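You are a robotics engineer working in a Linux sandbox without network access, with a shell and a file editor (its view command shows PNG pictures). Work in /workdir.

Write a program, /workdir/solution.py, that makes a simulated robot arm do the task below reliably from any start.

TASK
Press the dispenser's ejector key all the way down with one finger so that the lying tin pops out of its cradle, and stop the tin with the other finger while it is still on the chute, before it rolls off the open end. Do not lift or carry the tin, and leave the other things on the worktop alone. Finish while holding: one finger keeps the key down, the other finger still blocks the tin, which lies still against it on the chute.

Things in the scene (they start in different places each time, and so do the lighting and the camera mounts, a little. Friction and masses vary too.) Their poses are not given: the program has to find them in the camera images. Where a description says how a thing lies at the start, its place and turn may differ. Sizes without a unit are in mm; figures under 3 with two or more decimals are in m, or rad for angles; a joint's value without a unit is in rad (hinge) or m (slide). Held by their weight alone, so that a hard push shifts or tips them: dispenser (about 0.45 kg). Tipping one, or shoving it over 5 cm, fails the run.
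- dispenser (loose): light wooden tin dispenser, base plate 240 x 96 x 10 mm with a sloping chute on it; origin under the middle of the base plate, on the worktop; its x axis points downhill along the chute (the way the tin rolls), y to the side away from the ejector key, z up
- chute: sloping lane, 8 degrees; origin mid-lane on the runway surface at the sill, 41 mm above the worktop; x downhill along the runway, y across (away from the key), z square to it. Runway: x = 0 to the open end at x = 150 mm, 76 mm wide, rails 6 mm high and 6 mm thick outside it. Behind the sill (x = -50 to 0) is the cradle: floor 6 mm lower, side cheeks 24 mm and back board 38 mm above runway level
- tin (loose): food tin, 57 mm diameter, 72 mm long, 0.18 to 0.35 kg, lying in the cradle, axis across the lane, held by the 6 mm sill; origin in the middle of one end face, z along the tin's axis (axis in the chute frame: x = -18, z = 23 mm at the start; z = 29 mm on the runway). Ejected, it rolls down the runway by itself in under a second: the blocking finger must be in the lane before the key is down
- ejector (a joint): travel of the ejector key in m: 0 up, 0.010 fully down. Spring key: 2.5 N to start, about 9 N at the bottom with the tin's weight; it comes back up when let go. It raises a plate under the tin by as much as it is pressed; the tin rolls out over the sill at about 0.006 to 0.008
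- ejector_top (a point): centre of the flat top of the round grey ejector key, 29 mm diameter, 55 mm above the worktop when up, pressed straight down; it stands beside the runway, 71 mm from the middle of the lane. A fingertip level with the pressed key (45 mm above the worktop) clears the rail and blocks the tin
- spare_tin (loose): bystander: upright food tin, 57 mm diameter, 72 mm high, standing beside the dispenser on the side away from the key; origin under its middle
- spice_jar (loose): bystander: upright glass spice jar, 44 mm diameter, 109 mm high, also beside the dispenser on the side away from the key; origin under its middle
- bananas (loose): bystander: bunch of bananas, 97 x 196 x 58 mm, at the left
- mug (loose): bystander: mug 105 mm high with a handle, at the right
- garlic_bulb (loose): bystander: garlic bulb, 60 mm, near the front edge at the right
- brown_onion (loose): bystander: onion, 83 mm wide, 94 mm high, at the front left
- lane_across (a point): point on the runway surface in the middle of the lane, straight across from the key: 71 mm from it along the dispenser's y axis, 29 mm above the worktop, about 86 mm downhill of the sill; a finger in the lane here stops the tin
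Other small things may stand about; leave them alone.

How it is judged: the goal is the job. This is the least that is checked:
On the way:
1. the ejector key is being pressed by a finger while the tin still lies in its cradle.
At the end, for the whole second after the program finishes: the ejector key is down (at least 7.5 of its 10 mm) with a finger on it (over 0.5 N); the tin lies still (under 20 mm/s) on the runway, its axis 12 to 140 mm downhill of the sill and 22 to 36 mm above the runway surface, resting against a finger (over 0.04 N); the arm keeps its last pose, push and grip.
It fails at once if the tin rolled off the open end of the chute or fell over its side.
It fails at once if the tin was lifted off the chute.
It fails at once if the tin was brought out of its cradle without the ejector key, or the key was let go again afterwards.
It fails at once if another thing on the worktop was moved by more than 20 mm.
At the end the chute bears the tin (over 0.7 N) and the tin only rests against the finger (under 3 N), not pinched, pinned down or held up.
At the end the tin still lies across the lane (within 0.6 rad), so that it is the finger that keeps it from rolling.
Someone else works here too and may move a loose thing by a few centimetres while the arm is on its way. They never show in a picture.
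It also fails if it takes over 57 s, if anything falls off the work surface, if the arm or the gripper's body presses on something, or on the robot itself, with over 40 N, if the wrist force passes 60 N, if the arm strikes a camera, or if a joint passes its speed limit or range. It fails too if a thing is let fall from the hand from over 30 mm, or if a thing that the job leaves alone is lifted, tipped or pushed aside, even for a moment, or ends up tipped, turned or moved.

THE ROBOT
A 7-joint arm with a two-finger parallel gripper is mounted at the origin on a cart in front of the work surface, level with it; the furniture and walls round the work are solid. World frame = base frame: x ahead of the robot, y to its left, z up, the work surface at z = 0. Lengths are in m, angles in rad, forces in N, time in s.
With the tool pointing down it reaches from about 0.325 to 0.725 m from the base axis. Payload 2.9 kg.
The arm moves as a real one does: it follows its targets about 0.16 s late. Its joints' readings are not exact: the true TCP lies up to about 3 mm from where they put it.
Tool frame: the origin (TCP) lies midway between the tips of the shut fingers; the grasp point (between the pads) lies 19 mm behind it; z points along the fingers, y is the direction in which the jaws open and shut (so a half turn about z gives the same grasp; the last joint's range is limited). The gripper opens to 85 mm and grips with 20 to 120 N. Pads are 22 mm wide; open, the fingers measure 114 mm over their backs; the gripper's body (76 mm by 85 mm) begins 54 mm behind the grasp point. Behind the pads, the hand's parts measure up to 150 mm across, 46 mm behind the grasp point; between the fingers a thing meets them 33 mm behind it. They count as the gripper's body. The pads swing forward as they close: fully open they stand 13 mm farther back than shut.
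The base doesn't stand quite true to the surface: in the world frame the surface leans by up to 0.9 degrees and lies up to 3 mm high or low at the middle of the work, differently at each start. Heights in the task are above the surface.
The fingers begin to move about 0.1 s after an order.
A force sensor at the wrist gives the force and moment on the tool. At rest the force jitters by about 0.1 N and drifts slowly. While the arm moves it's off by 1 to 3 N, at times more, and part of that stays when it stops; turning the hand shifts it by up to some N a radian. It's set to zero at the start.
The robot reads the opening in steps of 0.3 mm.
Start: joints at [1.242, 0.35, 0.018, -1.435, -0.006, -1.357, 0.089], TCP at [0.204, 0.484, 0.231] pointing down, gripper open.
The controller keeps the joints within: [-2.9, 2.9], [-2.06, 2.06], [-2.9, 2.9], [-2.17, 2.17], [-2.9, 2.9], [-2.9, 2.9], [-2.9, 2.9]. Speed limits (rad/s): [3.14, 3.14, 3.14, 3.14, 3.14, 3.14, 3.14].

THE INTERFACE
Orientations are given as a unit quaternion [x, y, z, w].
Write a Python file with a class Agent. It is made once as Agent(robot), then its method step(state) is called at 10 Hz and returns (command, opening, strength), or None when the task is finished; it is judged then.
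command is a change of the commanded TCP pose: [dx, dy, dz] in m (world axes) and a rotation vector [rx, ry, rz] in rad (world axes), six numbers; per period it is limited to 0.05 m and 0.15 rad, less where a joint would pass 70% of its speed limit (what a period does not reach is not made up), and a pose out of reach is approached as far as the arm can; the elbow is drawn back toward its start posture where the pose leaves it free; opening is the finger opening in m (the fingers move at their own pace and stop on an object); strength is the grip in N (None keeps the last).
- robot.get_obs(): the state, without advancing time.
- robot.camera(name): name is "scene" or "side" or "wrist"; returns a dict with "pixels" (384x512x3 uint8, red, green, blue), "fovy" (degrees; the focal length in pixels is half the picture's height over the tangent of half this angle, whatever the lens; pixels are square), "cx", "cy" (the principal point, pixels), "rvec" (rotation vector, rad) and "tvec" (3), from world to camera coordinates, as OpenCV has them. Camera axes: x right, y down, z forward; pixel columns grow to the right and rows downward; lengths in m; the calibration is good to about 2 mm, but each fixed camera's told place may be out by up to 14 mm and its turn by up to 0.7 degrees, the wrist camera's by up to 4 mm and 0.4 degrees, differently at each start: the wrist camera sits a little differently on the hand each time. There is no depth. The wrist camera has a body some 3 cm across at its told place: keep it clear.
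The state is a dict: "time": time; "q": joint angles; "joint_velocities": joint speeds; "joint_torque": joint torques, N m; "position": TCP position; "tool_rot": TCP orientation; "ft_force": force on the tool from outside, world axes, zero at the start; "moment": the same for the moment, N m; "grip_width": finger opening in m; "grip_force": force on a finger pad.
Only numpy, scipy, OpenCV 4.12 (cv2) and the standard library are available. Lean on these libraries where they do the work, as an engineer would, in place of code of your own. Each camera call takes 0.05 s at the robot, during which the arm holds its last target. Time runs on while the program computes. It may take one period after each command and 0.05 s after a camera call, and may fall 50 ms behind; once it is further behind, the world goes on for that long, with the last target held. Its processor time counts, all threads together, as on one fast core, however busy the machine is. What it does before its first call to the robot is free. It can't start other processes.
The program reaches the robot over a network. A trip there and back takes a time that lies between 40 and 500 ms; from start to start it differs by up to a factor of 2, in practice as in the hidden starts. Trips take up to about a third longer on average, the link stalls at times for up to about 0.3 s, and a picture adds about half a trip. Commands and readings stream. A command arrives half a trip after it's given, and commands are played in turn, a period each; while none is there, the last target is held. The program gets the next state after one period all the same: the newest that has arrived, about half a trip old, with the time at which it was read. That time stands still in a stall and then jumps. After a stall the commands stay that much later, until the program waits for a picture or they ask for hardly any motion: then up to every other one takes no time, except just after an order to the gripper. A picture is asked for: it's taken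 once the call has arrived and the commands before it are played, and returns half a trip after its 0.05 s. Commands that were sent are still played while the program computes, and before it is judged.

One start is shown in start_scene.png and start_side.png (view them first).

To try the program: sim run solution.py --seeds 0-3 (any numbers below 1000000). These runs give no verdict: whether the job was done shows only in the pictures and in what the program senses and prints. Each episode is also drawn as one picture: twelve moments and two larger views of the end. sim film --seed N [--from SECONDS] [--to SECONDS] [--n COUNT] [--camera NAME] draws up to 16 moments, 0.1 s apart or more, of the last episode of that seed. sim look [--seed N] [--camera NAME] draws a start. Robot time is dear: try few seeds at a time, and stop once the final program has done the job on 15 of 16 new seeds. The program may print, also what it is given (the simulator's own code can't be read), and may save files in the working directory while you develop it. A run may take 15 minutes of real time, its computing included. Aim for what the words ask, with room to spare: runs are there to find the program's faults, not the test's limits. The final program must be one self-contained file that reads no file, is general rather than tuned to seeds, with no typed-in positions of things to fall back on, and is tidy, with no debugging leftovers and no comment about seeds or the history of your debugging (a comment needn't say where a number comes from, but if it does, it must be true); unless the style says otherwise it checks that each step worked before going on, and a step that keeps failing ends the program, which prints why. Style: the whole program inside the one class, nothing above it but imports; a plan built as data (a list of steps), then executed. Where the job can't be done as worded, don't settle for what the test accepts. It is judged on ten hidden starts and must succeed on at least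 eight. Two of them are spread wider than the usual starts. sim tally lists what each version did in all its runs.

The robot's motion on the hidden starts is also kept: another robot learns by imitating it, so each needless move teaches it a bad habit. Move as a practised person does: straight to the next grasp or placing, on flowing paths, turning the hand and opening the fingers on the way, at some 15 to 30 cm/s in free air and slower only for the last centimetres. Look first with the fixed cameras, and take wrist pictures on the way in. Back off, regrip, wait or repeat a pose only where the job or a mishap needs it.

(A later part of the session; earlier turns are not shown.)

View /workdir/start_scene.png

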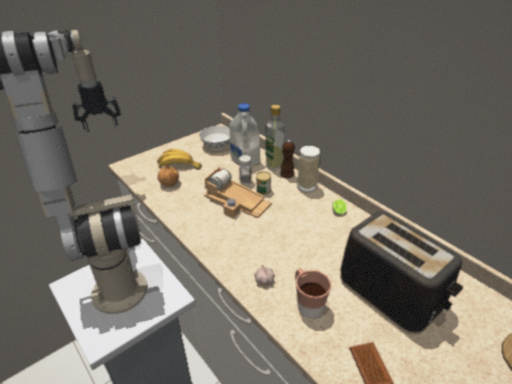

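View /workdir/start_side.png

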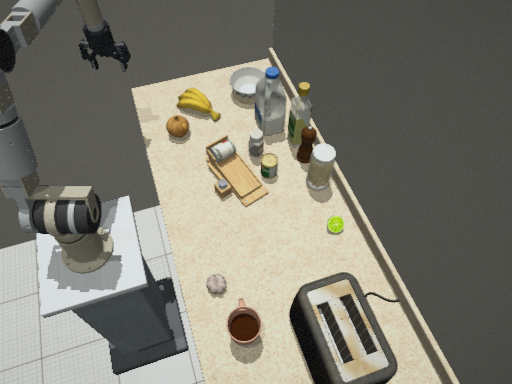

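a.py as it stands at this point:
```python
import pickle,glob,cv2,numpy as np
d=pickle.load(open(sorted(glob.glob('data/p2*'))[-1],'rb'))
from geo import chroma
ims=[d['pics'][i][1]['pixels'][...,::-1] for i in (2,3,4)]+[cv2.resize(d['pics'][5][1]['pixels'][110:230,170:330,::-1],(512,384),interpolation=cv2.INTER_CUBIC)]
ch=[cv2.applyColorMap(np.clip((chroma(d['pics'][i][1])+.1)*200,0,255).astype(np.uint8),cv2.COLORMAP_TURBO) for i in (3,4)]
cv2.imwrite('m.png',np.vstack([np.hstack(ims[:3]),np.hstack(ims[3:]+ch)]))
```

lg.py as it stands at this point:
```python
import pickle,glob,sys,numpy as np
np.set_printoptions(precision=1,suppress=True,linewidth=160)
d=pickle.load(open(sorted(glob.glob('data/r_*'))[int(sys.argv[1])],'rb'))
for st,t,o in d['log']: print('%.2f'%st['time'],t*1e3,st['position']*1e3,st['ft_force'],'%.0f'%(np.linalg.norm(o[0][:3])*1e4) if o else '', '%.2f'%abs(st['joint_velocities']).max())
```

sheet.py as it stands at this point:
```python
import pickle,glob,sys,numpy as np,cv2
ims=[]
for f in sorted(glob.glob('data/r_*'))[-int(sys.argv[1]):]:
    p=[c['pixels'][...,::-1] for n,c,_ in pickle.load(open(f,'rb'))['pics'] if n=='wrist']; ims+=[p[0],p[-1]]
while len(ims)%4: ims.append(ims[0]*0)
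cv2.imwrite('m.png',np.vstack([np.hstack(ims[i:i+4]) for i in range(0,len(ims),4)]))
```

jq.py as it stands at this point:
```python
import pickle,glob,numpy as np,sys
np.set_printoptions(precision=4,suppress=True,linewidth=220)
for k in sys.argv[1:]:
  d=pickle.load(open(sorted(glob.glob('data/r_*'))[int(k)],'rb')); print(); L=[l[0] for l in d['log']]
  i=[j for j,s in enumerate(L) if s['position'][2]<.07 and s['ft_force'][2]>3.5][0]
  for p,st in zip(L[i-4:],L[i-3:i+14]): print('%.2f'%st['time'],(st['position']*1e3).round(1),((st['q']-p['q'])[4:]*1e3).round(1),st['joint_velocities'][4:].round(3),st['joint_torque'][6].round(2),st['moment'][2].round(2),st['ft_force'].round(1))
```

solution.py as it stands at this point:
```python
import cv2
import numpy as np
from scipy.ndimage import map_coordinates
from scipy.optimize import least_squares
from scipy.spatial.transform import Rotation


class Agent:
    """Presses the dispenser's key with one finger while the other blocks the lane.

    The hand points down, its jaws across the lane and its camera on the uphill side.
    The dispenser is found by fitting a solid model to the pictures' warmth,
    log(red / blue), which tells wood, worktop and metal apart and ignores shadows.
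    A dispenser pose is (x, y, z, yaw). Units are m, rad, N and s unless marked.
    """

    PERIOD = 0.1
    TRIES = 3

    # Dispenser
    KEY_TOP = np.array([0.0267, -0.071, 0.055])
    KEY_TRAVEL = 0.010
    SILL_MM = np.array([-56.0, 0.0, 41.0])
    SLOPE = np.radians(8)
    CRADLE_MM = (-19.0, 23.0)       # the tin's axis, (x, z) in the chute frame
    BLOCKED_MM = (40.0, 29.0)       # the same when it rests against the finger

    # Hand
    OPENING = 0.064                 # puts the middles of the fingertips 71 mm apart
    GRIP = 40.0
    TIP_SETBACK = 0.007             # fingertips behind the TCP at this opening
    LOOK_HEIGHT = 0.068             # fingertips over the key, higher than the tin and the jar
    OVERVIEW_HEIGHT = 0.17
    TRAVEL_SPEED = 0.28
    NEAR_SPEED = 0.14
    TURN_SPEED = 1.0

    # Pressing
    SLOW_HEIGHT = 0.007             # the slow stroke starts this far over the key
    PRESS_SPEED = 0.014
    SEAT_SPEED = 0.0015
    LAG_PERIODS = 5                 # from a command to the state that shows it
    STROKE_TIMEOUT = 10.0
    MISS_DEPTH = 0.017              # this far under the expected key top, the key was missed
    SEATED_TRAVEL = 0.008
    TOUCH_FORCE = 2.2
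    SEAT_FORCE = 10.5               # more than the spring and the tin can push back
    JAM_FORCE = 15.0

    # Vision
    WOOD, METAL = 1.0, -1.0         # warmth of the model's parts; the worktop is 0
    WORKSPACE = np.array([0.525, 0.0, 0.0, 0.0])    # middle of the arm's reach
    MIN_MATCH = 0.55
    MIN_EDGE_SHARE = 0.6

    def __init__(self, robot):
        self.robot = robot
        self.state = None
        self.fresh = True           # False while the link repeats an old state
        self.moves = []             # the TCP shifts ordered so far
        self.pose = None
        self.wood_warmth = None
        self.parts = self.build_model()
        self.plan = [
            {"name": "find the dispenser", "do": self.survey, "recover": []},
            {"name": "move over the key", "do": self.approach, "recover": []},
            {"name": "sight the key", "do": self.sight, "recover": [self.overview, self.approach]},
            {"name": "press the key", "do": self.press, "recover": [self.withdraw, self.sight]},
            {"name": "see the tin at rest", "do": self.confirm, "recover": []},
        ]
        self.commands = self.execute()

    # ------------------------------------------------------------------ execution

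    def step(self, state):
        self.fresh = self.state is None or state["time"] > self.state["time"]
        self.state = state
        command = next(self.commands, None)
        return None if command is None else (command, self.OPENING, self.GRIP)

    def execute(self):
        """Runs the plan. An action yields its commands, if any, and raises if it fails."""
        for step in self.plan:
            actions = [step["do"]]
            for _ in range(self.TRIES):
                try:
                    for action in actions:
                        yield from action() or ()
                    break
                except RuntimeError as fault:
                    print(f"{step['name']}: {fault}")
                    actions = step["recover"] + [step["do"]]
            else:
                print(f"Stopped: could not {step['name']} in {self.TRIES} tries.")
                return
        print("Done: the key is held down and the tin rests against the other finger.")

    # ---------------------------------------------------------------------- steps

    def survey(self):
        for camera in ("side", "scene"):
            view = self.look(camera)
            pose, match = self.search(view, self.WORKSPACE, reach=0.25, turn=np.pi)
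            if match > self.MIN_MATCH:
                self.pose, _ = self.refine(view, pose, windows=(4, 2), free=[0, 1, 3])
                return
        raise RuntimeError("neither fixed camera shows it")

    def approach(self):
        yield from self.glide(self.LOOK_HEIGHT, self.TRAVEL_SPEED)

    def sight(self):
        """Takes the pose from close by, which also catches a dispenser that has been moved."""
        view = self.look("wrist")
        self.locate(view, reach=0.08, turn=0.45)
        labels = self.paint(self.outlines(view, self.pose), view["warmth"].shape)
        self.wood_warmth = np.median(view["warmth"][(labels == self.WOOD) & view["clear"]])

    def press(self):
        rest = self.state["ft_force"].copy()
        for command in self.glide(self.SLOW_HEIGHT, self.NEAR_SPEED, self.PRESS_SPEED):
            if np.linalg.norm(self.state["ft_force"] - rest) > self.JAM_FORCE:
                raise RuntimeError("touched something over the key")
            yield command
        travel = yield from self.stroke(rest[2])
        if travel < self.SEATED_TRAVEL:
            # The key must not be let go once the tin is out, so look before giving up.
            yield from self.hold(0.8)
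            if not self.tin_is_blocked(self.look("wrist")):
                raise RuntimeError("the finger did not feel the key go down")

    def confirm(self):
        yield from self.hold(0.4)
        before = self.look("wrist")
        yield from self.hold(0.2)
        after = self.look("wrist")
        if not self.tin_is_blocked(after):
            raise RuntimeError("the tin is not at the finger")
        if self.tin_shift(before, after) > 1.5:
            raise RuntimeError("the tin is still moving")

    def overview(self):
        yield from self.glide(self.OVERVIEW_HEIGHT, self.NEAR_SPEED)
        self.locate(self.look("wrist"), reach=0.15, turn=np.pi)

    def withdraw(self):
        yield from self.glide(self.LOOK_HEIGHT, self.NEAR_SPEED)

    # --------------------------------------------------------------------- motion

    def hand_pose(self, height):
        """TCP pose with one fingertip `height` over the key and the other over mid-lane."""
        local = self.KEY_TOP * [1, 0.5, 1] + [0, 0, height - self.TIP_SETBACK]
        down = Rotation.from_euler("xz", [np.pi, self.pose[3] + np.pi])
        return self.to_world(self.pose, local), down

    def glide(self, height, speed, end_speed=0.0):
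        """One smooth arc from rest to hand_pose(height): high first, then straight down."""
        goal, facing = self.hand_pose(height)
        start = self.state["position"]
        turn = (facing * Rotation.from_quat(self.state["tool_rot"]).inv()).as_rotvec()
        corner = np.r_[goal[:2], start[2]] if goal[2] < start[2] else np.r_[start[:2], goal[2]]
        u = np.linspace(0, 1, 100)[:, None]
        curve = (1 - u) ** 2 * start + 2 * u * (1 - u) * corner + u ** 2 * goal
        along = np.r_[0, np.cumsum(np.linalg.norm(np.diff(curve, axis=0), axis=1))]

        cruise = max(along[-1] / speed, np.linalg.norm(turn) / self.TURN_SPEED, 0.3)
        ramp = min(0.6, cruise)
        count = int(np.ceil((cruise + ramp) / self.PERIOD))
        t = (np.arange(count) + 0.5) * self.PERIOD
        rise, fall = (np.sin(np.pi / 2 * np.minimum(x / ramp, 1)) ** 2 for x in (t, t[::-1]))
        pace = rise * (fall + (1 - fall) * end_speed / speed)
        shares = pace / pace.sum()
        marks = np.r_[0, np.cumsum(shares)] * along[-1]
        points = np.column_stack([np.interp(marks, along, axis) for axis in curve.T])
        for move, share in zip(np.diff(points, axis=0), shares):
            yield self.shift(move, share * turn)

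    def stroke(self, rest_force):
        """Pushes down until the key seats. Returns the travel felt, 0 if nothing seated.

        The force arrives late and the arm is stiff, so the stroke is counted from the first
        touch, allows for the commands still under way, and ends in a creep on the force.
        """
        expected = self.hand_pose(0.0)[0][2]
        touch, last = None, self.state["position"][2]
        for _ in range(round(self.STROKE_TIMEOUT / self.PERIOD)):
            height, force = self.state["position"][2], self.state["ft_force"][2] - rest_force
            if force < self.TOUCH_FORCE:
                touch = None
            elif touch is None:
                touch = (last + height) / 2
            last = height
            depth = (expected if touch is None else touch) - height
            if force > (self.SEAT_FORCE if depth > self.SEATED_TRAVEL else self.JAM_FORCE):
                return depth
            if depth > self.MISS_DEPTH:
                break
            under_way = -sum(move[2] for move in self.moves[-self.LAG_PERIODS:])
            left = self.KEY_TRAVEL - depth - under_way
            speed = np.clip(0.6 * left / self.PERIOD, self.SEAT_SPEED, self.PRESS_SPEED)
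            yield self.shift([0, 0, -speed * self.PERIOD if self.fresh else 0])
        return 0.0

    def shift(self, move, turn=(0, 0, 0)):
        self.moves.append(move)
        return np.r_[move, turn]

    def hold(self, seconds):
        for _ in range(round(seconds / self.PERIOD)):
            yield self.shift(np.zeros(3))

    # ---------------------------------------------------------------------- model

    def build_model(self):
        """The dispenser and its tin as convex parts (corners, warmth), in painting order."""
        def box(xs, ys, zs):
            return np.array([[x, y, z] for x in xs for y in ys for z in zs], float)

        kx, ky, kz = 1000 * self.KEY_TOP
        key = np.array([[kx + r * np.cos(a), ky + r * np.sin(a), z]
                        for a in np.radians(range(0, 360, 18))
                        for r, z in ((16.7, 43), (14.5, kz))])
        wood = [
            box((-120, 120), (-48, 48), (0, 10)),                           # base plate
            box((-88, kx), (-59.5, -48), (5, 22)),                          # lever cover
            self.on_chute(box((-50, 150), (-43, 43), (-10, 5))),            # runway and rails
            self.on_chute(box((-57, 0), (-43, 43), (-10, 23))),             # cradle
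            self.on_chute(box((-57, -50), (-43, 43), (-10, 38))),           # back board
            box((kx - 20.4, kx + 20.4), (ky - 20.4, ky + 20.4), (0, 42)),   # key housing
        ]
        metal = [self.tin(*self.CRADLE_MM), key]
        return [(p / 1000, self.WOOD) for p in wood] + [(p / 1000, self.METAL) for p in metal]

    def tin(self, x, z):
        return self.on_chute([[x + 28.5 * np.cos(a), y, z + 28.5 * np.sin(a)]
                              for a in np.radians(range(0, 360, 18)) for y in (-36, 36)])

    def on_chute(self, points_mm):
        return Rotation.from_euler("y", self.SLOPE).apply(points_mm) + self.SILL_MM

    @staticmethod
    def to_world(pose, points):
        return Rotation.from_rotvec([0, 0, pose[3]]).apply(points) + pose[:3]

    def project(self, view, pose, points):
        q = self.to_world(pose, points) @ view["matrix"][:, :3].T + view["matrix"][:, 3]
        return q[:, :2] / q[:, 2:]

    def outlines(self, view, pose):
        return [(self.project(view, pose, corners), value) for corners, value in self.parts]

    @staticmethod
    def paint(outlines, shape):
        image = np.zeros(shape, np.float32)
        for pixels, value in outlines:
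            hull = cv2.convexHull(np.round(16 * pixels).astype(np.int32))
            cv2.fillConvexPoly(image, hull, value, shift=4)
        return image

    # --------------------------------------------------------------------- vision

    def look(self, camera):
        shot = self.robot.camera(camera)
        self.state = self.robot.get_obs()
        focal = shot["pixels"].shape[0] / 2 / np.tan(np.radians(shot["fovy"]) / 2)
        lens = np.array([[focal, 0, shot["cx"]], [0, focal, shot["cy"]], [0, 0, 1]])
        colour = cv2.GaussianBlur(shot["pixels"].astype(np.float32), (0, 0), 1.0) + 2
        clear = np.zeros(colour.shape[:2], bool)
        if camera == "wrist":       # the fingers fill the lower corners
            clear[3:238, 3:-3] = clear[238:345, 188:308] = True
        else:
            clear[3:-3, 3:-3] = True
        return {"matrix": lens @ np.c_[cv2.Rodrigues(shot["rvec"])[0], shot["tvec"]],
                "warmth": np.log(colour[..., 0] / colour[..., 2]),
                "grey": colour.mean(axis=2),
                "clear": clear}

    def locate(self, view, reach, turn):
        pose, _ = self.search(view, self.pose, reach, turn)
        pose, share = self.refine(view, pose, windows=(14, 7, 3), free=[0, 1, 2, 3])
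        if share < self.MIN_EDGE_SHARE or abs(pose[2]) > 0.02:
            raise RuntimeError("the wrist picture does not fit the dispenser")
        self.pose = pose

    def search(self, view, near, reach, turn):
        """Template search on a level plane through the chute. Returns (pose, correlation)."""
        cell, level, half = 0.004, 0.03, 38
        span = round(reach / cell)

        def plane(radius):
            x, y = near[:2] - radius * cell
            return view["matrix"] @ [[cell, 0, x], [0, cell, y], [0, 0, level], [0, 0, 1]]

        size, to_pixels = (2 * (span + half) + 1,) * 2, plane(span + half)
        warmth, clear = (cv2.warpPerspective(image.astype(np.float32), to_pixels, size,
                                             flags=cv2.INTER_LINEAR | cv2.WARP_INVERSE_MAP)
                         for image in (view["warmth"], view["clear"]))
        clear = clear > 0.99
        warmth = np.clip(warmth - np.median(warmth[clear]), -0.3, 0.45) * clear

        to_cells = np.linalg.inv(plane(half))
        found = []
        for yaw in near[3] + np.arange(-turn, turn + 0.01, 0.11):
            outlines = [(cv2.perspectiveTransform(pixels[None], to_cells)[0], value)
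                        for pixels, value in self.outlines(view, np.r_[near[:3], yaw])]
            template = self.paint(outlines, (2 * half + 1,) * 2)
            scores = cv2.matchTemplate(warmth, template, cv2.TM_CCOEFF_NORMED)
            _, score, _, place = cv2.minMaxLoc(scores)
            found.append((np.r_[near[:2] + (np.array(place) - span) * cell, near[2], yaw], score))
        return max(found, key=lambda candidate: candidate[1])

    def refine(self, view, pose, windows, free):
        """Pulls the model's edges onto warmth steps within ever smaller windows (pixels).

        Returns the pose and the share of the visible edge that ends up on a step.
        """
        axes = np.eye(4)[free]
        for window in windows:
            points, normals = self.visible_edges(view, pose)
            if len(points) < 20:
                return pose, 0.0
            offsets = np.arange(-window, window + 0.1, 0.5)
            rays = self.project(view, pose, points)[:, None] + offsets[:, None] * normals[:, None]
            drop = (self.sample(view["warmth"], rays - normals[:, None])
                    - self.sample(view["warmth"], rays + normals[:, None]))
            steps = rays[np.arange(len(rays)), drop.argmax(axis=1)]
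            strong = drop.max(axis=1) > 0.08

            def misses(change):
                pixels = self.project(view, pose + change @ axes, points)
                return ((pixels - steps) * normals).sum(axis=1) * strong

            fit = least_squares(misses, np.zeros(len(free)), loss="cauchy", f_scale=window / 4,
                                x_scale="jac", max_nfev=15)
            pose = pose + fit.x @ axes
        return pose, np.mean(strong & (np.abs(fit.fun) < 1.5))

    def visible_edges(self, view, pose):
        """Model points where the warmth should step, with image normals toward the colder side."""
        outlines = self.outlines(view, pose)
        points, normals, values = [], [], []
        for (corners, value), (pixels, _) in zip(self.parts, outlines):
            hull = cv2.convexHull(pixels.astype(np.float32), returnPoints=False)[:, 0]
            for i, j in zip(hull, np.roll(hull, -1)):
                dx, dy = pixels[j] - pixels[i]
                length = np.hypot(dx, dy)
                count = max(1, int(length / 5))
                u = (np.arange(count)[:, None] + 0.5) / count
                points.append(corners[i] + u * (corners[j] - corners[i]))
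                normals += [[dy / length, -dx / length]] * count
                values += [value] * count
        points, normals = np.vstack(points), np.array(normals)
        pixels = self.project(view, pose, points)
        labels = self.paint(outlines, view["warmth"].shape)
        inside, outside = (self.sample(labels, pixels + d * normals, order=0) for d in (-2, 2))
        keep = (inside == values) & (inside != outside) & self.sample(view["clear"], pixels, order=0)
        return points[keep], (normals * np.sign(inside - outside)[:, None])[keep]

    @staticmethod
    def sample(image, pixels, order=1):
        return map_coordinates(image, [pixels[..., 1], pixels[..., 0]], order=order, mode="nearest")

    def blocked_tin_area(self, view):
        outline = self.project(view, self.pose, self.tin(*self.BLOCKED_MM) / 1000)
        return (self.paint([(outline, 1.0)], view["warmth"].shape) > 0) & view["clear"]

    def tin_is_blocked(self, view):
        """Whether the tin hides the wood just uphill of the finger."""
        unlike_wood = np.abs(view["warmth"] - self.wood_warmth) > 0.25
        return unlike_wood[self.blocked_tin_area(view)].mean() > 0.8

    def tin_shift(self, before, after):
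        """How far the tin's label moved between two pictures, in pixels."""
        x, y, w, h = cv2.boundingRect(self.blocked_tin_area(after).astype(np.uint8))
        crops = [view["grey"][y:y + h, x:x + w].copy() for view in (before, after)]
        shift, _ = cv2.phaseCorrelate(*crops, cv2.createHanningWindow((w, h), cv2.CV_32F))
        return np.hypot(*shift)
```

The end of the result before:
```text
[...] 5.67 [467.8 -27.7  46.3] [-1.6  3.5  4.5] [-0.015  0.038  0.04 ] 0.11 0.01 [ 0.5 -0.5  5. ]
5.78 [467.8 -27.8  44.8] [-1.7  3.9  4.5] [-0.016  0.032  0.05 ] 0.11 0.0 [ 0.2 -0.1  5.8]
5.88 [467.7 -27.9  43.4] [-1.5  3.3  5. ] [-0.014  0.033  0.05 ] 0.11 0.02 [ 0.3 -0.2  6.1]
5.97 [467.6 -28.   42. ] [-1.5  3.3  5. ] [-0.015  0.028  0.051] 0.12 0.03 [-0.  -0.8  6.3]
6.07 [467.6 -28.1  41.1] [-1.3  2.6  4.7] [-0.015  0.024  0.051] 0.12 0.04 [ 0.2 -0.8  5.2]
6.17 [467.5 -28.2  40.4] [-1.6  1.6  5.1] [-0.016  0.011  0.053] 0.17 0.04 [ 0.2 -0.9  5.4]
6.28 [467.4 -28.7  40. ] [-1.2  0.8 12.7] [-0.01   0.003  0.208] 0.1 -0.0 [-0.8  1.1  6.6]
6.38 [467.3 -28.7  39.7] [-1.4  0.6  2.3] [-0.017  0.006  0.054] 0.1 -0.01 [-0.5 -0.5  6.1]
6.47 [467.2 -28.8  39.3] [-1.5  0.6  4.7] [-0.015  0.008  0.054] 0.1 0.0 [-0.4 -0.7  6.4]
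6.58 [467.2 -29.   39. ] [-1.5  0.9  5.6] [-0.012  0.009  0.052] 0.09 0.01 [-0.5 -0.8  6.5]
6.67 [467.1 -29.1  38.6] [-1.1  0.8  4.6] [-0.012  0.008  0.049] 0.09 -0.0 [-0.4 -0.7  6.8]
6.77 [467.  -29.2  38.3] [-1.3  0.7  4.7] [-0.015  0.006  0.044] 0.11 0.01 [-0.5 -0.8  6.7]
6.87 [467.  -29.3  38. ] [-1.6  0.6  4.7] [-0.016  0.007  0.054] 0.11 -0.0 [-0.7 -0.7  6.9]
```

```bash
cd /workdir; python3 - <<'E'
s=open('solution.py').read()
a=s.index("    def stroke"); b=s.index("    # ---------------------------------------------------------------------- model")
s=s[:a]+'''    def stroke(self):
        """Pushes down until the key seats. Returns the travel felt, 0 if nothing seated.

        The force arrives late and the arm is stiff, so the stroke is counted from the first
        touch, allows for the commands still under way, and ends in a creep on the force.
        Meanwhile the hand twists a little against the key's friction. That takes up the last
        joint's play, through which the tin's impact would otherwise flick it at high speed.
        """
        expected = self.hand_pose(0.0)[0][2]
        touch, last = None, self.state["position"][2]
        drops = []
        for _ in range(round(self.STROKE_TIMEOUT / self.PERIOD)):
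            height, push = self.state["position"][2], self.load()[2]
            if push < self.TOUCH_FORCE:
                touch = None
            elif touch is None:
                touch = (last + height) / 2
            last = height
            depth = (expected if touch is None else touch) - height
            if push > (self.SEAT_FORCE if depth > self.SEATED_TRAVEL else self.JAM_FORCE):
                return depth
            if depth > self.MISS_DEPTH:
                break
            deepest = max(depth, expected - height - self.HEIGHT_DOUBT)
            left = self.KEY_TRAVEL - deepest - sum(drops[-self.LAG_PERIODS:])
            speed = np.clip(0.6 * left / self.PERIOD, self.SEAT_SPEED, self.PRESS_SPEED)
            twist = self.TWIST_SPEED if depth < self.SEATED_TRAVEL else 0.0
            drops.append(speed * self.PERIOD if self.fresh else 0.0)
            yield np.array([0, 0, -drops[-1], 0, 0, twist * self.PERIOD])
        return 0.0

    def hold(self, seconds):
        """Stays on the key, easing off any push beyond the holding force."""
        for _ in range(round(seconds / self.PERIOD)):
            excess = max(self.load()[2] - self.HOLD_FORCE, 0.0)
            yield np.array([0, 0, self.EASE_GAIN * excess * self.PERIOD, 0, 0, 0])

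    def load(self):
        return self.state["ft_force"] - self.rest_force

'''+s[b:]
s=s.replace("yield self.shift(move, share * turn)","yield np.r_[move, share * turn]")
s=s.replace("        self.moves = []             # the TCP shifts ordered so far\n","        self.rest_force = None\n")
s=s.replace('        rest = self.state["ft_force"].copy()\n','        self.rest_force = self.state["ft_force"].copy()\n').replace('np.linalg.norm(self.state["ft_force"] - rest)','np.linalg.norm(self.load())').replace("self.stroke(rest[2])","self.stroke()")
s=s.replace("self.hold(0.4)","self.hold(0.6)").replace("self.hold(0.2)","self.hold(0.3)")
s=s.replace("self.pose[3] + np.pi])","self.pose[3] + np.pi - self.TWIST_LEAD])")
a=s.index("    # Pressing"); b=s.index("    # Vision")
s=s[:a]+'''    # Pressing
    SLOW_HEIGHT = 0.008             # the slow stroke starts this far over the key
    PRESS_SPEED = 0.014
    SEAT_SPEED = 0.0015
    TWIST_SPEED = 0.05
    TWIST_LEAD = 0.04               # the hand starts turned back, to be square mid-stroke
    LAG_PERIODS = 5                 # from a command to the state that shows it
    STROKE_TIMEOUT = 10.0
    HEIGHT_DOUBT = 0.004            # of the key top as seen
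    SEATED_TRAVEL = 0.008
    MISS_DEPTH = 0.017              # this far under the key top, the key was missed
    TOUCH_FORCE = 2.2
    SEAT_FORCE = 10.5               # more than the spring and the tin can push back
    HOLD_FORCE = 12.5
    JAM_FORCE = 15.0
    EASE_GAIN = 0.00025             # m/s per N

'''+s[b:]
open('solution.py','w').write(s)
w=open('wrap.txt').read()
w=w.replace('np.sum(s.moves,0)+(s.log[0][0] if s.log else st)["position"]','(s.log[-1][1] if s.log else st["position"])+(o[0][:3] if o else 0)').replace("stroke(s,f)","stroke(s)").replace("stroke(f)","stroke()")
w=w.replace("            print('final F'","            s.robot.camera('side'); print('final F'")
open('wrap.txt','w').write(w)
E
cat solution.py wrap.txt > dev.py; sim run dev.py --seeds 4,5,8-11 | grep -v drawn; python3 lg.py -6 | tail -40; python3 sheet.py 6
```

View /workdir/m.png

```text
seed 4: ran (8.88 s, 0.05 s of it while the program computed)
  peaks (forces smoothed over 0.04 s; joint_speed as a share of its limit): {'wrist_N': 28.27, 'joint_speed': 0.74}
  printed:
    t 0.2 fit [  491.1    47.8     0.  -2070.2] 0.89
    t 3.1 fit [  501.3    52.5     0.1 -2080.6] 0.85
    t 5.8 travel 9.9 end-expected [-0.5  3.   3.2]
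    shift 0.30 cover 0.93
    Done: the key is held down and the tin rests against the other finger.
    final F [-2.  -0.  20.7] q7 -0.94
seed 5: ran (10.13 s, 0.06 s of it while the program computed)
  peaks (forces smoothed over 0.04 s; joint_speed as a share of its limit): {'wrist_N': 26.21, 'joint_speed': 0.37}
  printed:
    t 0.2 fit [  552.5    88.8     0.  -1822.7] 0.88
    t 3.2 fit [  560.5    86.1    -2.9 -1840.9] 0.88
    t 7.0 travel 11.0 end-expected [-0.   0.7  1.9]
    shift 0.31 cover 0.94
    Done: the key is held down and the tin rests against the other finger.
    final F [-4.1  1.9 24.8] q7 -1.12
seed 8: ran (10.45 s)
  peaks (forces smoothed over 0.04 s; joint_speed as a share of its limit): {'wrist_N': 14.26, 'joint_speed': 0.52}
  printed:
    t 0.2 fit [  506.    160.7     0.  -1230. ] 0.82
    t 3.0 fit [  507.8   181.8     0.4 -1237.8] 0.88
    t 7.5 travel 10.8 end-expected [-0.   0.6 -1. ]
    shift 0.07 cover 0.96
    Done: the key is held down and the tin rests against the other finger.
    final F [-1.9  1.4 13.9] q7 -1.59
seed 9: ran (9.98 s, 0.05 s of it while the program computed)
  peaks (forces smoothed over 0.04 s; joint_speed as a share of its limit): {'wrist_N': 23.63, 'joint_speed': 0.34}
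  printed:
    t 0.2 fit [  484.3   -73.4     0.  -1239.5] 0.85
    t 3.7 fit [  498.    -81.      1.1 -1251.9] 0.94
    t 6.8 travel 10.6 end-expected [-0.4  2.2 -0.9]
    shift 0.19 cover 0.94
    Done: the key is held down and the tin rests against the other finger.
    final F [-2.8  1.1 17.6] q7 -2.12
seed 10: ran (9.71 s)
  peaks (forces smoothed over 0.04 s; joint_speed as a share of its limit): {'wrist_N': 17.72, 'joint_speed': 0.37}
  printed:
    t 0.2 fit [  476.6  -113.7     0.  -1990.2] 0.88
    t 3.6 fit [  479.2  -135.2    -1.1 -2000.8] 0.90
    t 6.5 travel 10.6 end-expected [-0.7  0.7  2.4]
    shift 0.01 cover 0.95
    Done: the key is held down and the tin rests against the other finger.
    final F [ 0.8  2.5 14.4] q7 -1.45
seed 11: ran (9.52 s, 0.05 s of it while the program computed)
  peaks (forces smoothed over 0.04 s; joint_speed as a share of its limit): {'wrist_N': 23.32, 'joint_speed': 0.28}
  printed:
    t 0.2 fit [  498.5   104.      0.  -2122.4] 0.95
    t 2.9 fit [  495.3    96.3    -5.8 -2143.6] 0.92
    t 6.4 travel 10.6 end-expected [0.  2.8 1.6]
    shift 0.23 cover 0.97
    Done: the key is held down and the tin rests against the other finger.
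    final F [-1.   0.6 21.4] q7 -0.77
6 run
2.52 [447.1  41.5 120.4] [424.8  81.8 177.2] [ 0.2 -0.2  0.6] 101 0.55
2.62 [447.2  41.4 116.4] [436.6  60.7 163.1] [0.1 0.  0.4] 40 0.52
2.73 [447.2  41.4 116. ] [446.7  43.7 150.7] [ 0.5 -0.8  0.5] 5 0.32
2.83 [447.4  41.6 116. ] [450.3  37.7 137.9] [ 0.6 -0.4  0.2] 3 0.25
3.17 [448.7  43.6 114.7] [451.2  39.  120.2] [0.1 0.3 0.2] 27 0.02
3.27 [450.4  46.1 108.9] [451.1  39.6 119.4] [0.4 0.2 0.1] 66 0.03
3.38 [451.7  47.9  98.7] [451.1  40.5 118.9] [0.6 0.3 0.3] 104 0.06
3.46 [452.5  49.1  86.1] [451.6  41.6 118.1] [ 0.7 -0.   0.1] 127 0.08
3.58 [452.9  49.7  73.4] [453.2  43.4 114.4] [0.5 0.2 0.8] 127 0.11
3.67 [453.   49.9  62.7] [454.5  45.  107.3] [-0.2  0.3 -0.1] 107 0.20
3.77 [453.1  50.   55.4] [455.5  46.4  97.1] [0.2 0.5 0.5] 73 0.26
3.88 [453.1  50.   51.6] [456.2  47.1  85.4] [-0.   0.7 -0.7] 38 0.27
3.97 [453.1  50.   50. ] [456.6  47.3  75.1] [ 0.  -0.3 -0.6] 16 0.24
3.97 [453.1  50.   50. ] [456.6  47.3  75.1] [ 0.  -0.3 -0.6] 0 0.24
4.17 [453.1  50.   48.6] [456.8  47.5  59.1] [-0.  -0.6 -0.2] 14 0.11
4.28 [453.1  50.   47.2] [456.9  47.6  56.2] [ 0.3  0.1 -0.4] 14 0.05
4.38 [453.1  50.   45.8] [457.   47.9  54.7] [0.3 0.  0.1] 14 0.04
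4.47 [453.1  50.   44.4] [456.8  48.3  53.6] [ 0.1  0.2 -0. ] 14 0.05
4.58 [453.1  50.   43. ] [456.7  49.   52.7] [0.1 0.4 0. ] 14 0.05
4.67 [453.1  50.   41.6] [456.8  48.8  51.6] [0.5 0.3 0.2] 14 0.05
4.78 [453.1  50.   40.2] [456.7  48.7  51. ] [0.3 0.5 5.8] 14 0.05
4.88 [453.1  50.   39.4] [456.8  48.8  49.6] [0.6 0.5 6.2] 8 0.05
4.97 [453.1  50.   39. ] [456.8  49.   48.4] [0.2 0.7 6.1] 4 0.05
5.08 [453.1  50.   38.9] [456.9  49.1  46.9] [0.4 0.9 6.2] 2 0.05
5.17 [453.1  50.   38.7] [457.   49.3  45.6] [0.5 0.9 7.1] 2 0.05
5.28 [453.1  50.   38.6] [457.   49.4  44.2] [0.9 0.4 4.9] 2 0.05
5.38 [453.1  50.   38.4] [457.2  49.7  43.2] [0.5 0.8 5.2] 2 0.06
5.47 [453.1  50.   38.3] [456.5  49.1  42.4] [0.1 1.1 6.6] 2 0.04
5.58 [453.1  50.   38.1] [456.6  49.3  42. ] [0.2 0.6 6.9] 2 0.04
5.67 [453.1  50.   38. ] [456.7  49.4  41.6] [0.3 0.9 7.2] 2 0.04
5.78 [453.1  50.   38. ] [456.7  49.5  41.4] [-0.3  0.8 11.1] 0 0.03
5.87 [453.1  50.   38. ] [456.7  49.6  41.3] [-0.7  0.7 14. ] 0 0.02
5.97 [453.1  50.   38.2] [456.8  49.7  41.2] [-1.4  0.6 17.6] 1 0.02
6.08 [453.1  50.   38.4] [456.8  49.7  41.1] [-2.   0.6 21. ] 2 0.02
6.17 [453.1  50.   38.7] [456.8  49.7  41.1] [-2.6  0.5 24. ] 3 0.02
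6.27 [453.1  50.   39.1] [456.9  49.8  41. ] [-3.2  0.4 26.8] 4 0.02
6.36 [453.1  50.   39.3] [456.8  49.8  41. ] [-3.8  0.1 27.9] 2 0.02
6.85 [453.1  50.   39.5] [456.8  49.8  41.1] [-2.3  0.  21.9] 2 0.00
6.95 [453.1  50.   39.8] [456.8  49.8  41.1] [-2.2 -0.1 21.6] 2 0.01
7.05 [453.1  50.   39.8] [456.8  49.8  41.1] [-2.  -0.  20.7]  0.01
```

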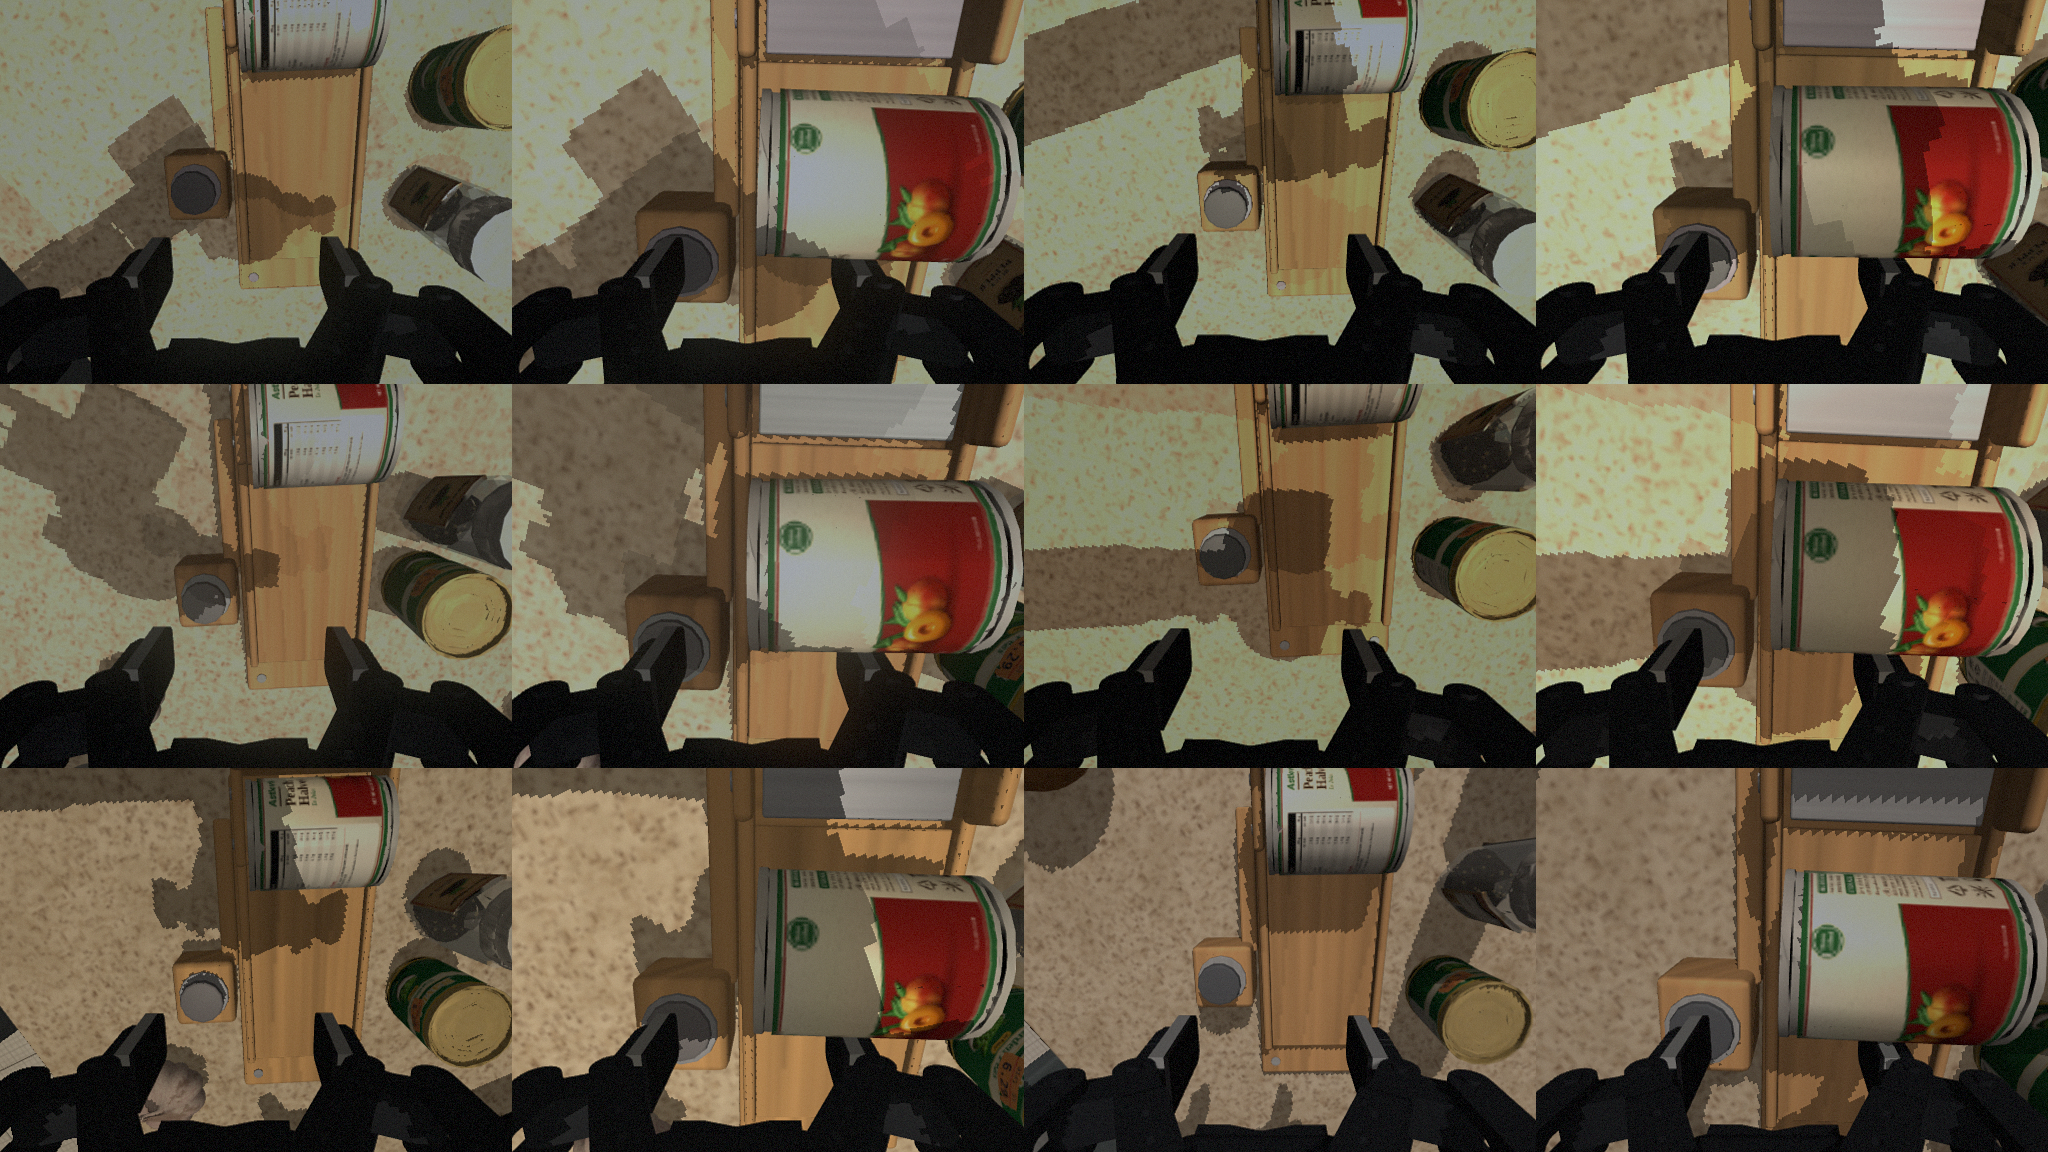

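```bash
cd /workdir; python3 jq.py -6 -4 -2; sim film --seed 4 --from 5.0 --to 5.7 --n 8 --camera wrist
```

```text

4.47 [456.8  48.3  53.6] [0.  2.7 0.3] [-0.     0.02  -0.001] 0.09 0.02 [ 0.1  0.2 -0. ]
4.58 [456.7  49.   52.7] [-0.   2.4 -0.1] [ 0.     0.027 -0.036] -0.1 -0.0 [0.1 0.4 0. ]
4.67 [456.8  48.8  51.6] [-3.7  3.1 -2.6] [-0.032  0.034  0.021] -0.1 0.0 [0.5 0.3 0.2]
4.78 [456.7  48.7  51. ] [-3.8  0.7  7.1] [-0.037  0.041 -0.035] -0.1 -0.01 [0.3 0.5 5.8]
4.88 [456.8  48.8  49.6] [-3.1  3.9 -2.8] [-0.02   0.036 -0.025] -0.1 -0.01 [0.6 0.5 6.2]
4.97 [456.8  49.   48.4] [-2.   3.5 -2.5] [-0.023  0.036 -0.028] -0.14 -0.04 [0.2 0.7 6.1]
5.08 [456.9  49.1  46.9] [-2.6  4.2 -3.1] [-0.023  0.037 -0.029] -0.15 -0.04 [0.4 0.9 6.2]
5.17 [457.   49.3  45.6] [-2.2  3.7 -2.9] [-0.024  0.032 -0.03 ] -0.16 -0.05 [0.5 0.9 7.1]
5.28 [457.   49.4  44.2] [-2.2  4.2 -3.2] [-0.019  0.037 -0.026] -0.16 -0.03 [0.9 0.4 4.9]
5.38 [457.2  49.7  43.2] [-2.5  3.3 -6.1] [-0.033  0.031 -0.064] -0.18 -0.04 [0.5 0.8 5.2]
5.47 [456.5  49.1  42.4] [-2.1  0.5 -4.1] [-0.028  0.006  0.001] -0.28 -0.17 [0.1 1.1 6.6]
5.58 [456.6  49.3  42. ] [-2.8  1.1 -3. ] [-0.024  0.01  -0.027] -0.31 -0.16 [0.2 0.6 6.9]
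5.67 [456.7  49.4  41.6] [-2.1  1.  -2.7] [-0.021  0.009 -0.027] -0.3 -0.21 [0.3 0.9 7.2]
5.78 [456.7  49.5  41.4] [-2.2  0.1 -2.1] [-0.023 -0.002 -0.014] -0.3 -0.17 [-0.3  0.8 11.1]
5.87 [456.7  49.6  41.3] [-1.9 -0.1 -0.3] [-0.017 -0.003 -0.001] -0.28 -0.2 [-0.7  0.7 14. ]
5.97 [456.8  49.7  41.2] [-1.7 -0.2 -0.1] [-0.017 -0.002 -0.   ] -0.21 -0.19 [-1.4  0.6 17.6]
6.08 [456.8  49.7  41.1] [-1.7 -0.2 -0.1] [-0.015 -0.002  0.   ] -0.07 -0.16 [-2.   0.6 21. ]

5.19 [ 472.8 -116.2   52.2] [-3.5  4.2 -0.7] [-0.034  0.039 -0.022] -0.11 -0.0 [-0.2 -0.1 -0.2]
5.29 [ 472.7 -116.2   50.6] [-3.4  3.9 -2.3] [-0.034  0.039 -0.024] -0.09 -0.0 [ 0.1 -0.2 -0.2]
5.39 [ 472.7 -116.2   49.2] [-3.3  3.8 -2.5] [-0.033  0.038 -0.024] -0.07 -0.0 [ 0.4 -0.1 -0.2]
5.49 [ 472.7 -116.2   48.4] [-3.7  1.5  1.8] [-0.034  0.002  0.02 ] -0.12 0.01 [0.4 0.1 5. ]
5.59 [ 472.6 -116.2   47.1] [-3.1  3.4  2.1] [-0.029  0.043  0.044] -0.09 -0.0 [ 0.4 -0.1  5.2]
5.70 [ 472.6 -116.1   45.5] [-2.9  4.  -1.4] [-0.027  0.034 -0.023] -0.11 -0.02 [0.4 0.2 5.2]
5.80 [ 472.5 -116.    44. ] [-2.8  3.4 -2.5] [-0.029  0.034 -0.025] -0.15 -0.03 [0.2 0.4 5.4]
5.89 [ 472.4 -115.8   42.9] [-2.5  2.9 -2.4] [-0.027  0.028 -0.025] -0.14 -0.05 [-0.1  0.4  5.3]
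5.97 [ 472.4 -115.7   42. ] [-2.3  2.2 -2.3] [-0.026  0.027 -0.029] -0.14 -0.05 [-0.1  0.7  4.1]
6.10 [ 472.3 -115.4   41. ] [-3.3  2.4 -7. ] [-0.031  0.017 -0.063] -0.15 -0.06 [-0.6  0.9  4.5]
6.19 [ 472.5 -115.8   40.5] [-2.9  2.3 -5.1] [ 0.003  0.002 -0.051] -0.17 -0.07 [0.3 0.9 4.5]
6.28 [ 472.5 -115.7   40.1] [-1.4  0.6 -1.4] [-0.023  0.003 -0.01 ] -0.31 -0.17 [-0.2  1.   5.9]
6.38 [ 472.4 -115.5   39.6] [-2.6  0.7 -2.7] [-0.024  0.007 -0.026] -0.31 -0.18 [-0.4  0.8  6.1]
6.50 [ 472.4 -115.4   38.9] [-2.9  1.2 -2.7] [-0.021  0.01  -0.008] -0.32 -0.19 [0.  1.2 6.3]
6.58 [ 472.4 -115.3   38.6] [-1.6  0.8 -0.3] [-0.018  0.009 -0.   ] -0.32 -0.2 [-0.4  1.1  6.3]
6.68 [ 472.3 -115.3   38.3] [-1.8  0.5  0. ] [-0.019 -0.004  0.004] -0.23 -0.2 [-0.4  1.3  7.8]
6.78 [ 472.3 -115.3   38.2] [-2.1 -0.2  0.1] [-0.022 -0.004 -0.001] -0.09 -0.23 [-1.2  1.1 10.7]

5.12 [ 435.6 -143.4   50.8] [-3.9 20.7  3.1] [-0.028  0.02   0.001] 0.1 -0.01 [-0.1 -0.2 -0.3]
5.22 [ 435.5 -143.7   50.2] [-2.6  1.8  0.1] [-0.029  0.023 -0.   ] 0.07 -0.03 [-0.  -0.4  0.1]
5.33 [ 435.5 -143.8   49.6] [-3.5  1.3  3.4] [-0.041 -0.002  0.086] -0.15 -0.0 [ 0.6 -0.1  2.9]
5.42 [ 435.4 -143.9   48.9] [-4.1  0.5  5. ] [-0.039  0.02  -0.013] -0.11 -0.01 [1.  0.1 5.1]
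5.53 [ 435.4 -143.7   48.1] [-3.7  1.8 -1.2] [-0.036  0.023 -0.016] -0.14 -0.03 [1.4 0.7 5.7]
5.54 [ 435.4 -143.7   47.9] [-0.6  0.4 -0.2] [-0.035  0.027 -0.015] -0.15 -0.03 [1.3 0.6 5.6]
5.72 [ 435.5 -143.4   45.9] [-6.1  5.6 -3.1] [-0.033  0.034 -0.019] -0.18 -0.07 [1.4 0.9 6. ]
5.83 [ 435.6 -143.3   44.7] [-3.4  3.9 -2.2] [-0.03   0.035 -0.019] -0.22 -0.11 [1.2 1.  6.1]
5.92 [ 435.6 -143.1   43.8] [-2.5  2.8 -1.8] [-0.03   0.031 -0.021] -0.22 -0.1 [1.5 1.6 6.4]
6.03 [ 435.7 -143.    42.5] [-3.2  4.1 -2.6] [-0.028  0.035 -0.023] -0.21 -0.09 [1.7 1.6 4.3]
6.12 [ 435.7 -142.8   41.6] [-2.7  2.8 -5. ] [-0.034  0.026 -0.082] -0.25 -0.14 [1.7 2.2 4.6]
6.22 [ 435.2 -143.9   40.7] [-4.5  2.3 -5.8] [-0.04   0.013 -0.049] -0.22 -0.11 [1.1 1.6 5.2]
6.33 [ 435.1 -143.9   40.2] [-3.7  1.1 -1.7] [-0.034  0.015 -0.017] -0.3 -0.22 [1.3 1.3 6.5]
6.42 [ 435.2 -144.    39.7] [-2.8  1.1 -2.1] [-0.03   0.016 -0.025] -0.33 -0.21 [1.3 1.5 6.7]
6.53 [ 435.2 -143.9   39.3] [-3.1  0.2 -1.7] [-0.029 -0.007 -0.009] -0.37 -0.28 [ 1.4  2.1 11.5]
6.62 [ 435.2 -143.8   39.2] [-2.3 -0.3 -0.1] [-0.023  0.     0.   ] -0.36 -0.28 [ 0.7  2.6 14.5]
6.72 [ 435.2 -143.8   39.2] [-2.3  0.2  0.1] [-0.019  0.004  0.002] -0.24 -0.27 [ 0.7  2.7 15.8]
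picture: /workdir/pics/part_2_4.png
```

```bash
cd /workdir; cp solution.py v_twist.py; python3 - <<'E'
s=open('solution.py').read()
def rep(a,b):
    global s
    assert a in s,a
    s=s.replace(a,b)
rep("""        Meanwhile the hand twists a little against the key's friction. That takes up the last
        joint's play, through which the tin's impact would otherwise flick it at high speed.
""","")
rep("            twist = self.TWIST_SPEED if depth < self.SEATED_TRAVEL else 0.0\n","")
rep("0, 0, twist * self.PERIOD])","0, 0, 0])")
rep(" - self.TWIST_LEAD","")
rep("""    TWIST_SPEED = 0.05
    TWIST_LEAD = 0.04               # the hand starts turned back, to be square mid-stroke
""","")
rep("    SLOW_HEIGHT = 0.008             # the slow stroke starts this far over the key\n","")
a=s.index("    # Hand"); b=s.index("    TRAVEL_SPEED")
s=s[:a]+'''    # Hand. The tin's impact flicks the last joint, so the jaws are narrow (a short lever)
    # and the key is pressed uphill of its middle (a short roll).
    OPENING = 0.045
    GRIP = 40.0
    TIP_TO_TCP = np.array([0.0, 0.026, -0.003])     # from the key finger's tip, at this opening
    # Places for that tip, from the key top along the dispenser's axes
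    PRESS_FROM = np.array([-0.009, 0.0, 0.008])
    LOOK_FROM = np.array([0.005, 0.0, 0.068])       # higher than the tin and the jar
    OVERVIEW_FROM = np.array([0.0, 0.0, 0.17])
'''+s[b:]
rep("self.SLOW_HEIGHT","self.PRESS_FROM");rep("self.LOOK_HEIGHT","self.LOOK_FROM");rep("self.OVERVIEW_HEIGHT","self.OVERVIEW_FROM")
rep('''    def hand_pose(self, height):
        """TCP pose with one fingertip `height` over the key and the other over mid-lane."""
        local = self.KEY_TOP * [1, 0.5, 1] + [0, 0, height - self.TIP_SETBACK]
''','''    def hand_pose(self, place):
        """TCP pose with one fingertip at `place` from the key and the other over the lane."""
''')
rep("self.to_world(self.pose, local), down","self.to_world(self.pose, self.KEY_TOP + place + self.TIP_TO_TCP), down")
rep("glide(self, height,","glide(self, place,");rep("hand_pose(height)","hand_pose(place)")
rep("self.hand_pose(0.0)","self.hand_pose(np.zeros(3))")
rep("BLOCKED_MM = (40.0, 29.0)","BLOCKED_MM = (33.0, 29.0)")
rep("""        if camera == "wrist":       # the fingers fill the lower corners
            clear[3:238, 3:-3] = clear[238:345, 188:308] = True
""","""        if camera == "wrist":       # the fingers fill the lower corners
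            clear[3:228, 3:-3] = clear[228:335, 222:280] = True
""")
open('solution.py','w').write(s)
E
cat solution.py wrap.txt > dev.py; sim run dev.py --seeds 4,5,6,8 | grep -v drawn;  python3 sheet.py 4
```

View /workdir/m.png

```text
seed 4: ran (9.18 s, 0.06 s of it while the program computed)
  peaks (forces smoothed over 0.04 s; joint_speed as a share of its limit): {'wrist_N': 27.05, 'joint_speed': 0.26}
  printed:
    t 0.2 fit [  491.1    47.8     0.  -2070.2] 0.89
    t 3.1 fit [  501.2    52.5     0.1 -2081. ] 0.85
    t 6.1 travel 10.6 end-expected [3.4 9.6 3. ]
    shift 0.29 cover 0.94
    Done: the key is held down and the tin rests against the other finger.
    final F [-3.3  0.4 19. ] q7 -0.88
seed 5: ran (9.93 s, 0.05 s of it while the program computed)
  peaks (forces smoothed over 0.04 s; joint_speed as a share of its limit): {'wrist_N': 27.68, 'joint_speed': 0.53}
  printed:
    t 0.2 fit [  552.5    88.8     0.  -1822.7] 0.88
    t 3.1 fit [  560.5    86.1    -2.4 -1843.6] 0.90
    t 6.8 travel 10.6 end-expected [2.1 8.1 1.2]
    shift 0.10 cover 0.94
    Done: the key is held down and the tin rests against the other finger.
    final F [-5.4  0.2 27.2] q7 -1.07
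seed 6: ran (10.04 s, 0.05 s of it while the program computed)
  peaks (forces smoothed over 0.04 s; joint_speed as a share of its limit): {'wrist_N': 20.37, 'joint_speed': 0.78}
  printed:
    t 0.1 fit [  529.8  -146.4     0.  -1726. ] 0.88
    t 3.9 fit [  522.2  -157.6     5.  -1732.4] 0.91
    t 7.2 travel 10.7 end-expected [-0.5  8.4 -3.3]
    shift 0.17 cover 0.94
    Done: the key is held down and the tin rests against the other finger.
    final F [-1.6  0.5 15.3] q7 -1.70
seed 8: ran (10.45 s, 0.05 s of it while the program computed)
  peaks (forces smoothed over 0.04 s; joint_speed as a share of its limit): {'wrist_N': 16.93, 'joint_speed': 0.33}
  printed:
    t 0.2 fit [  506.    160.7     0.  -1230. ] 0.82
    t 3.0 fit [  508.1   181.5     0.5 -1238.8] 0.89
    t 7.5 travel 10.7 end-expected [-3.6  9.9 -1.3]
    shift 0.11 cover 0.95
    Done: the key is held down and the tin rests against the other finger.
    final F [-2.4 -0.5 16. ] q7 -1.53
4 run
```

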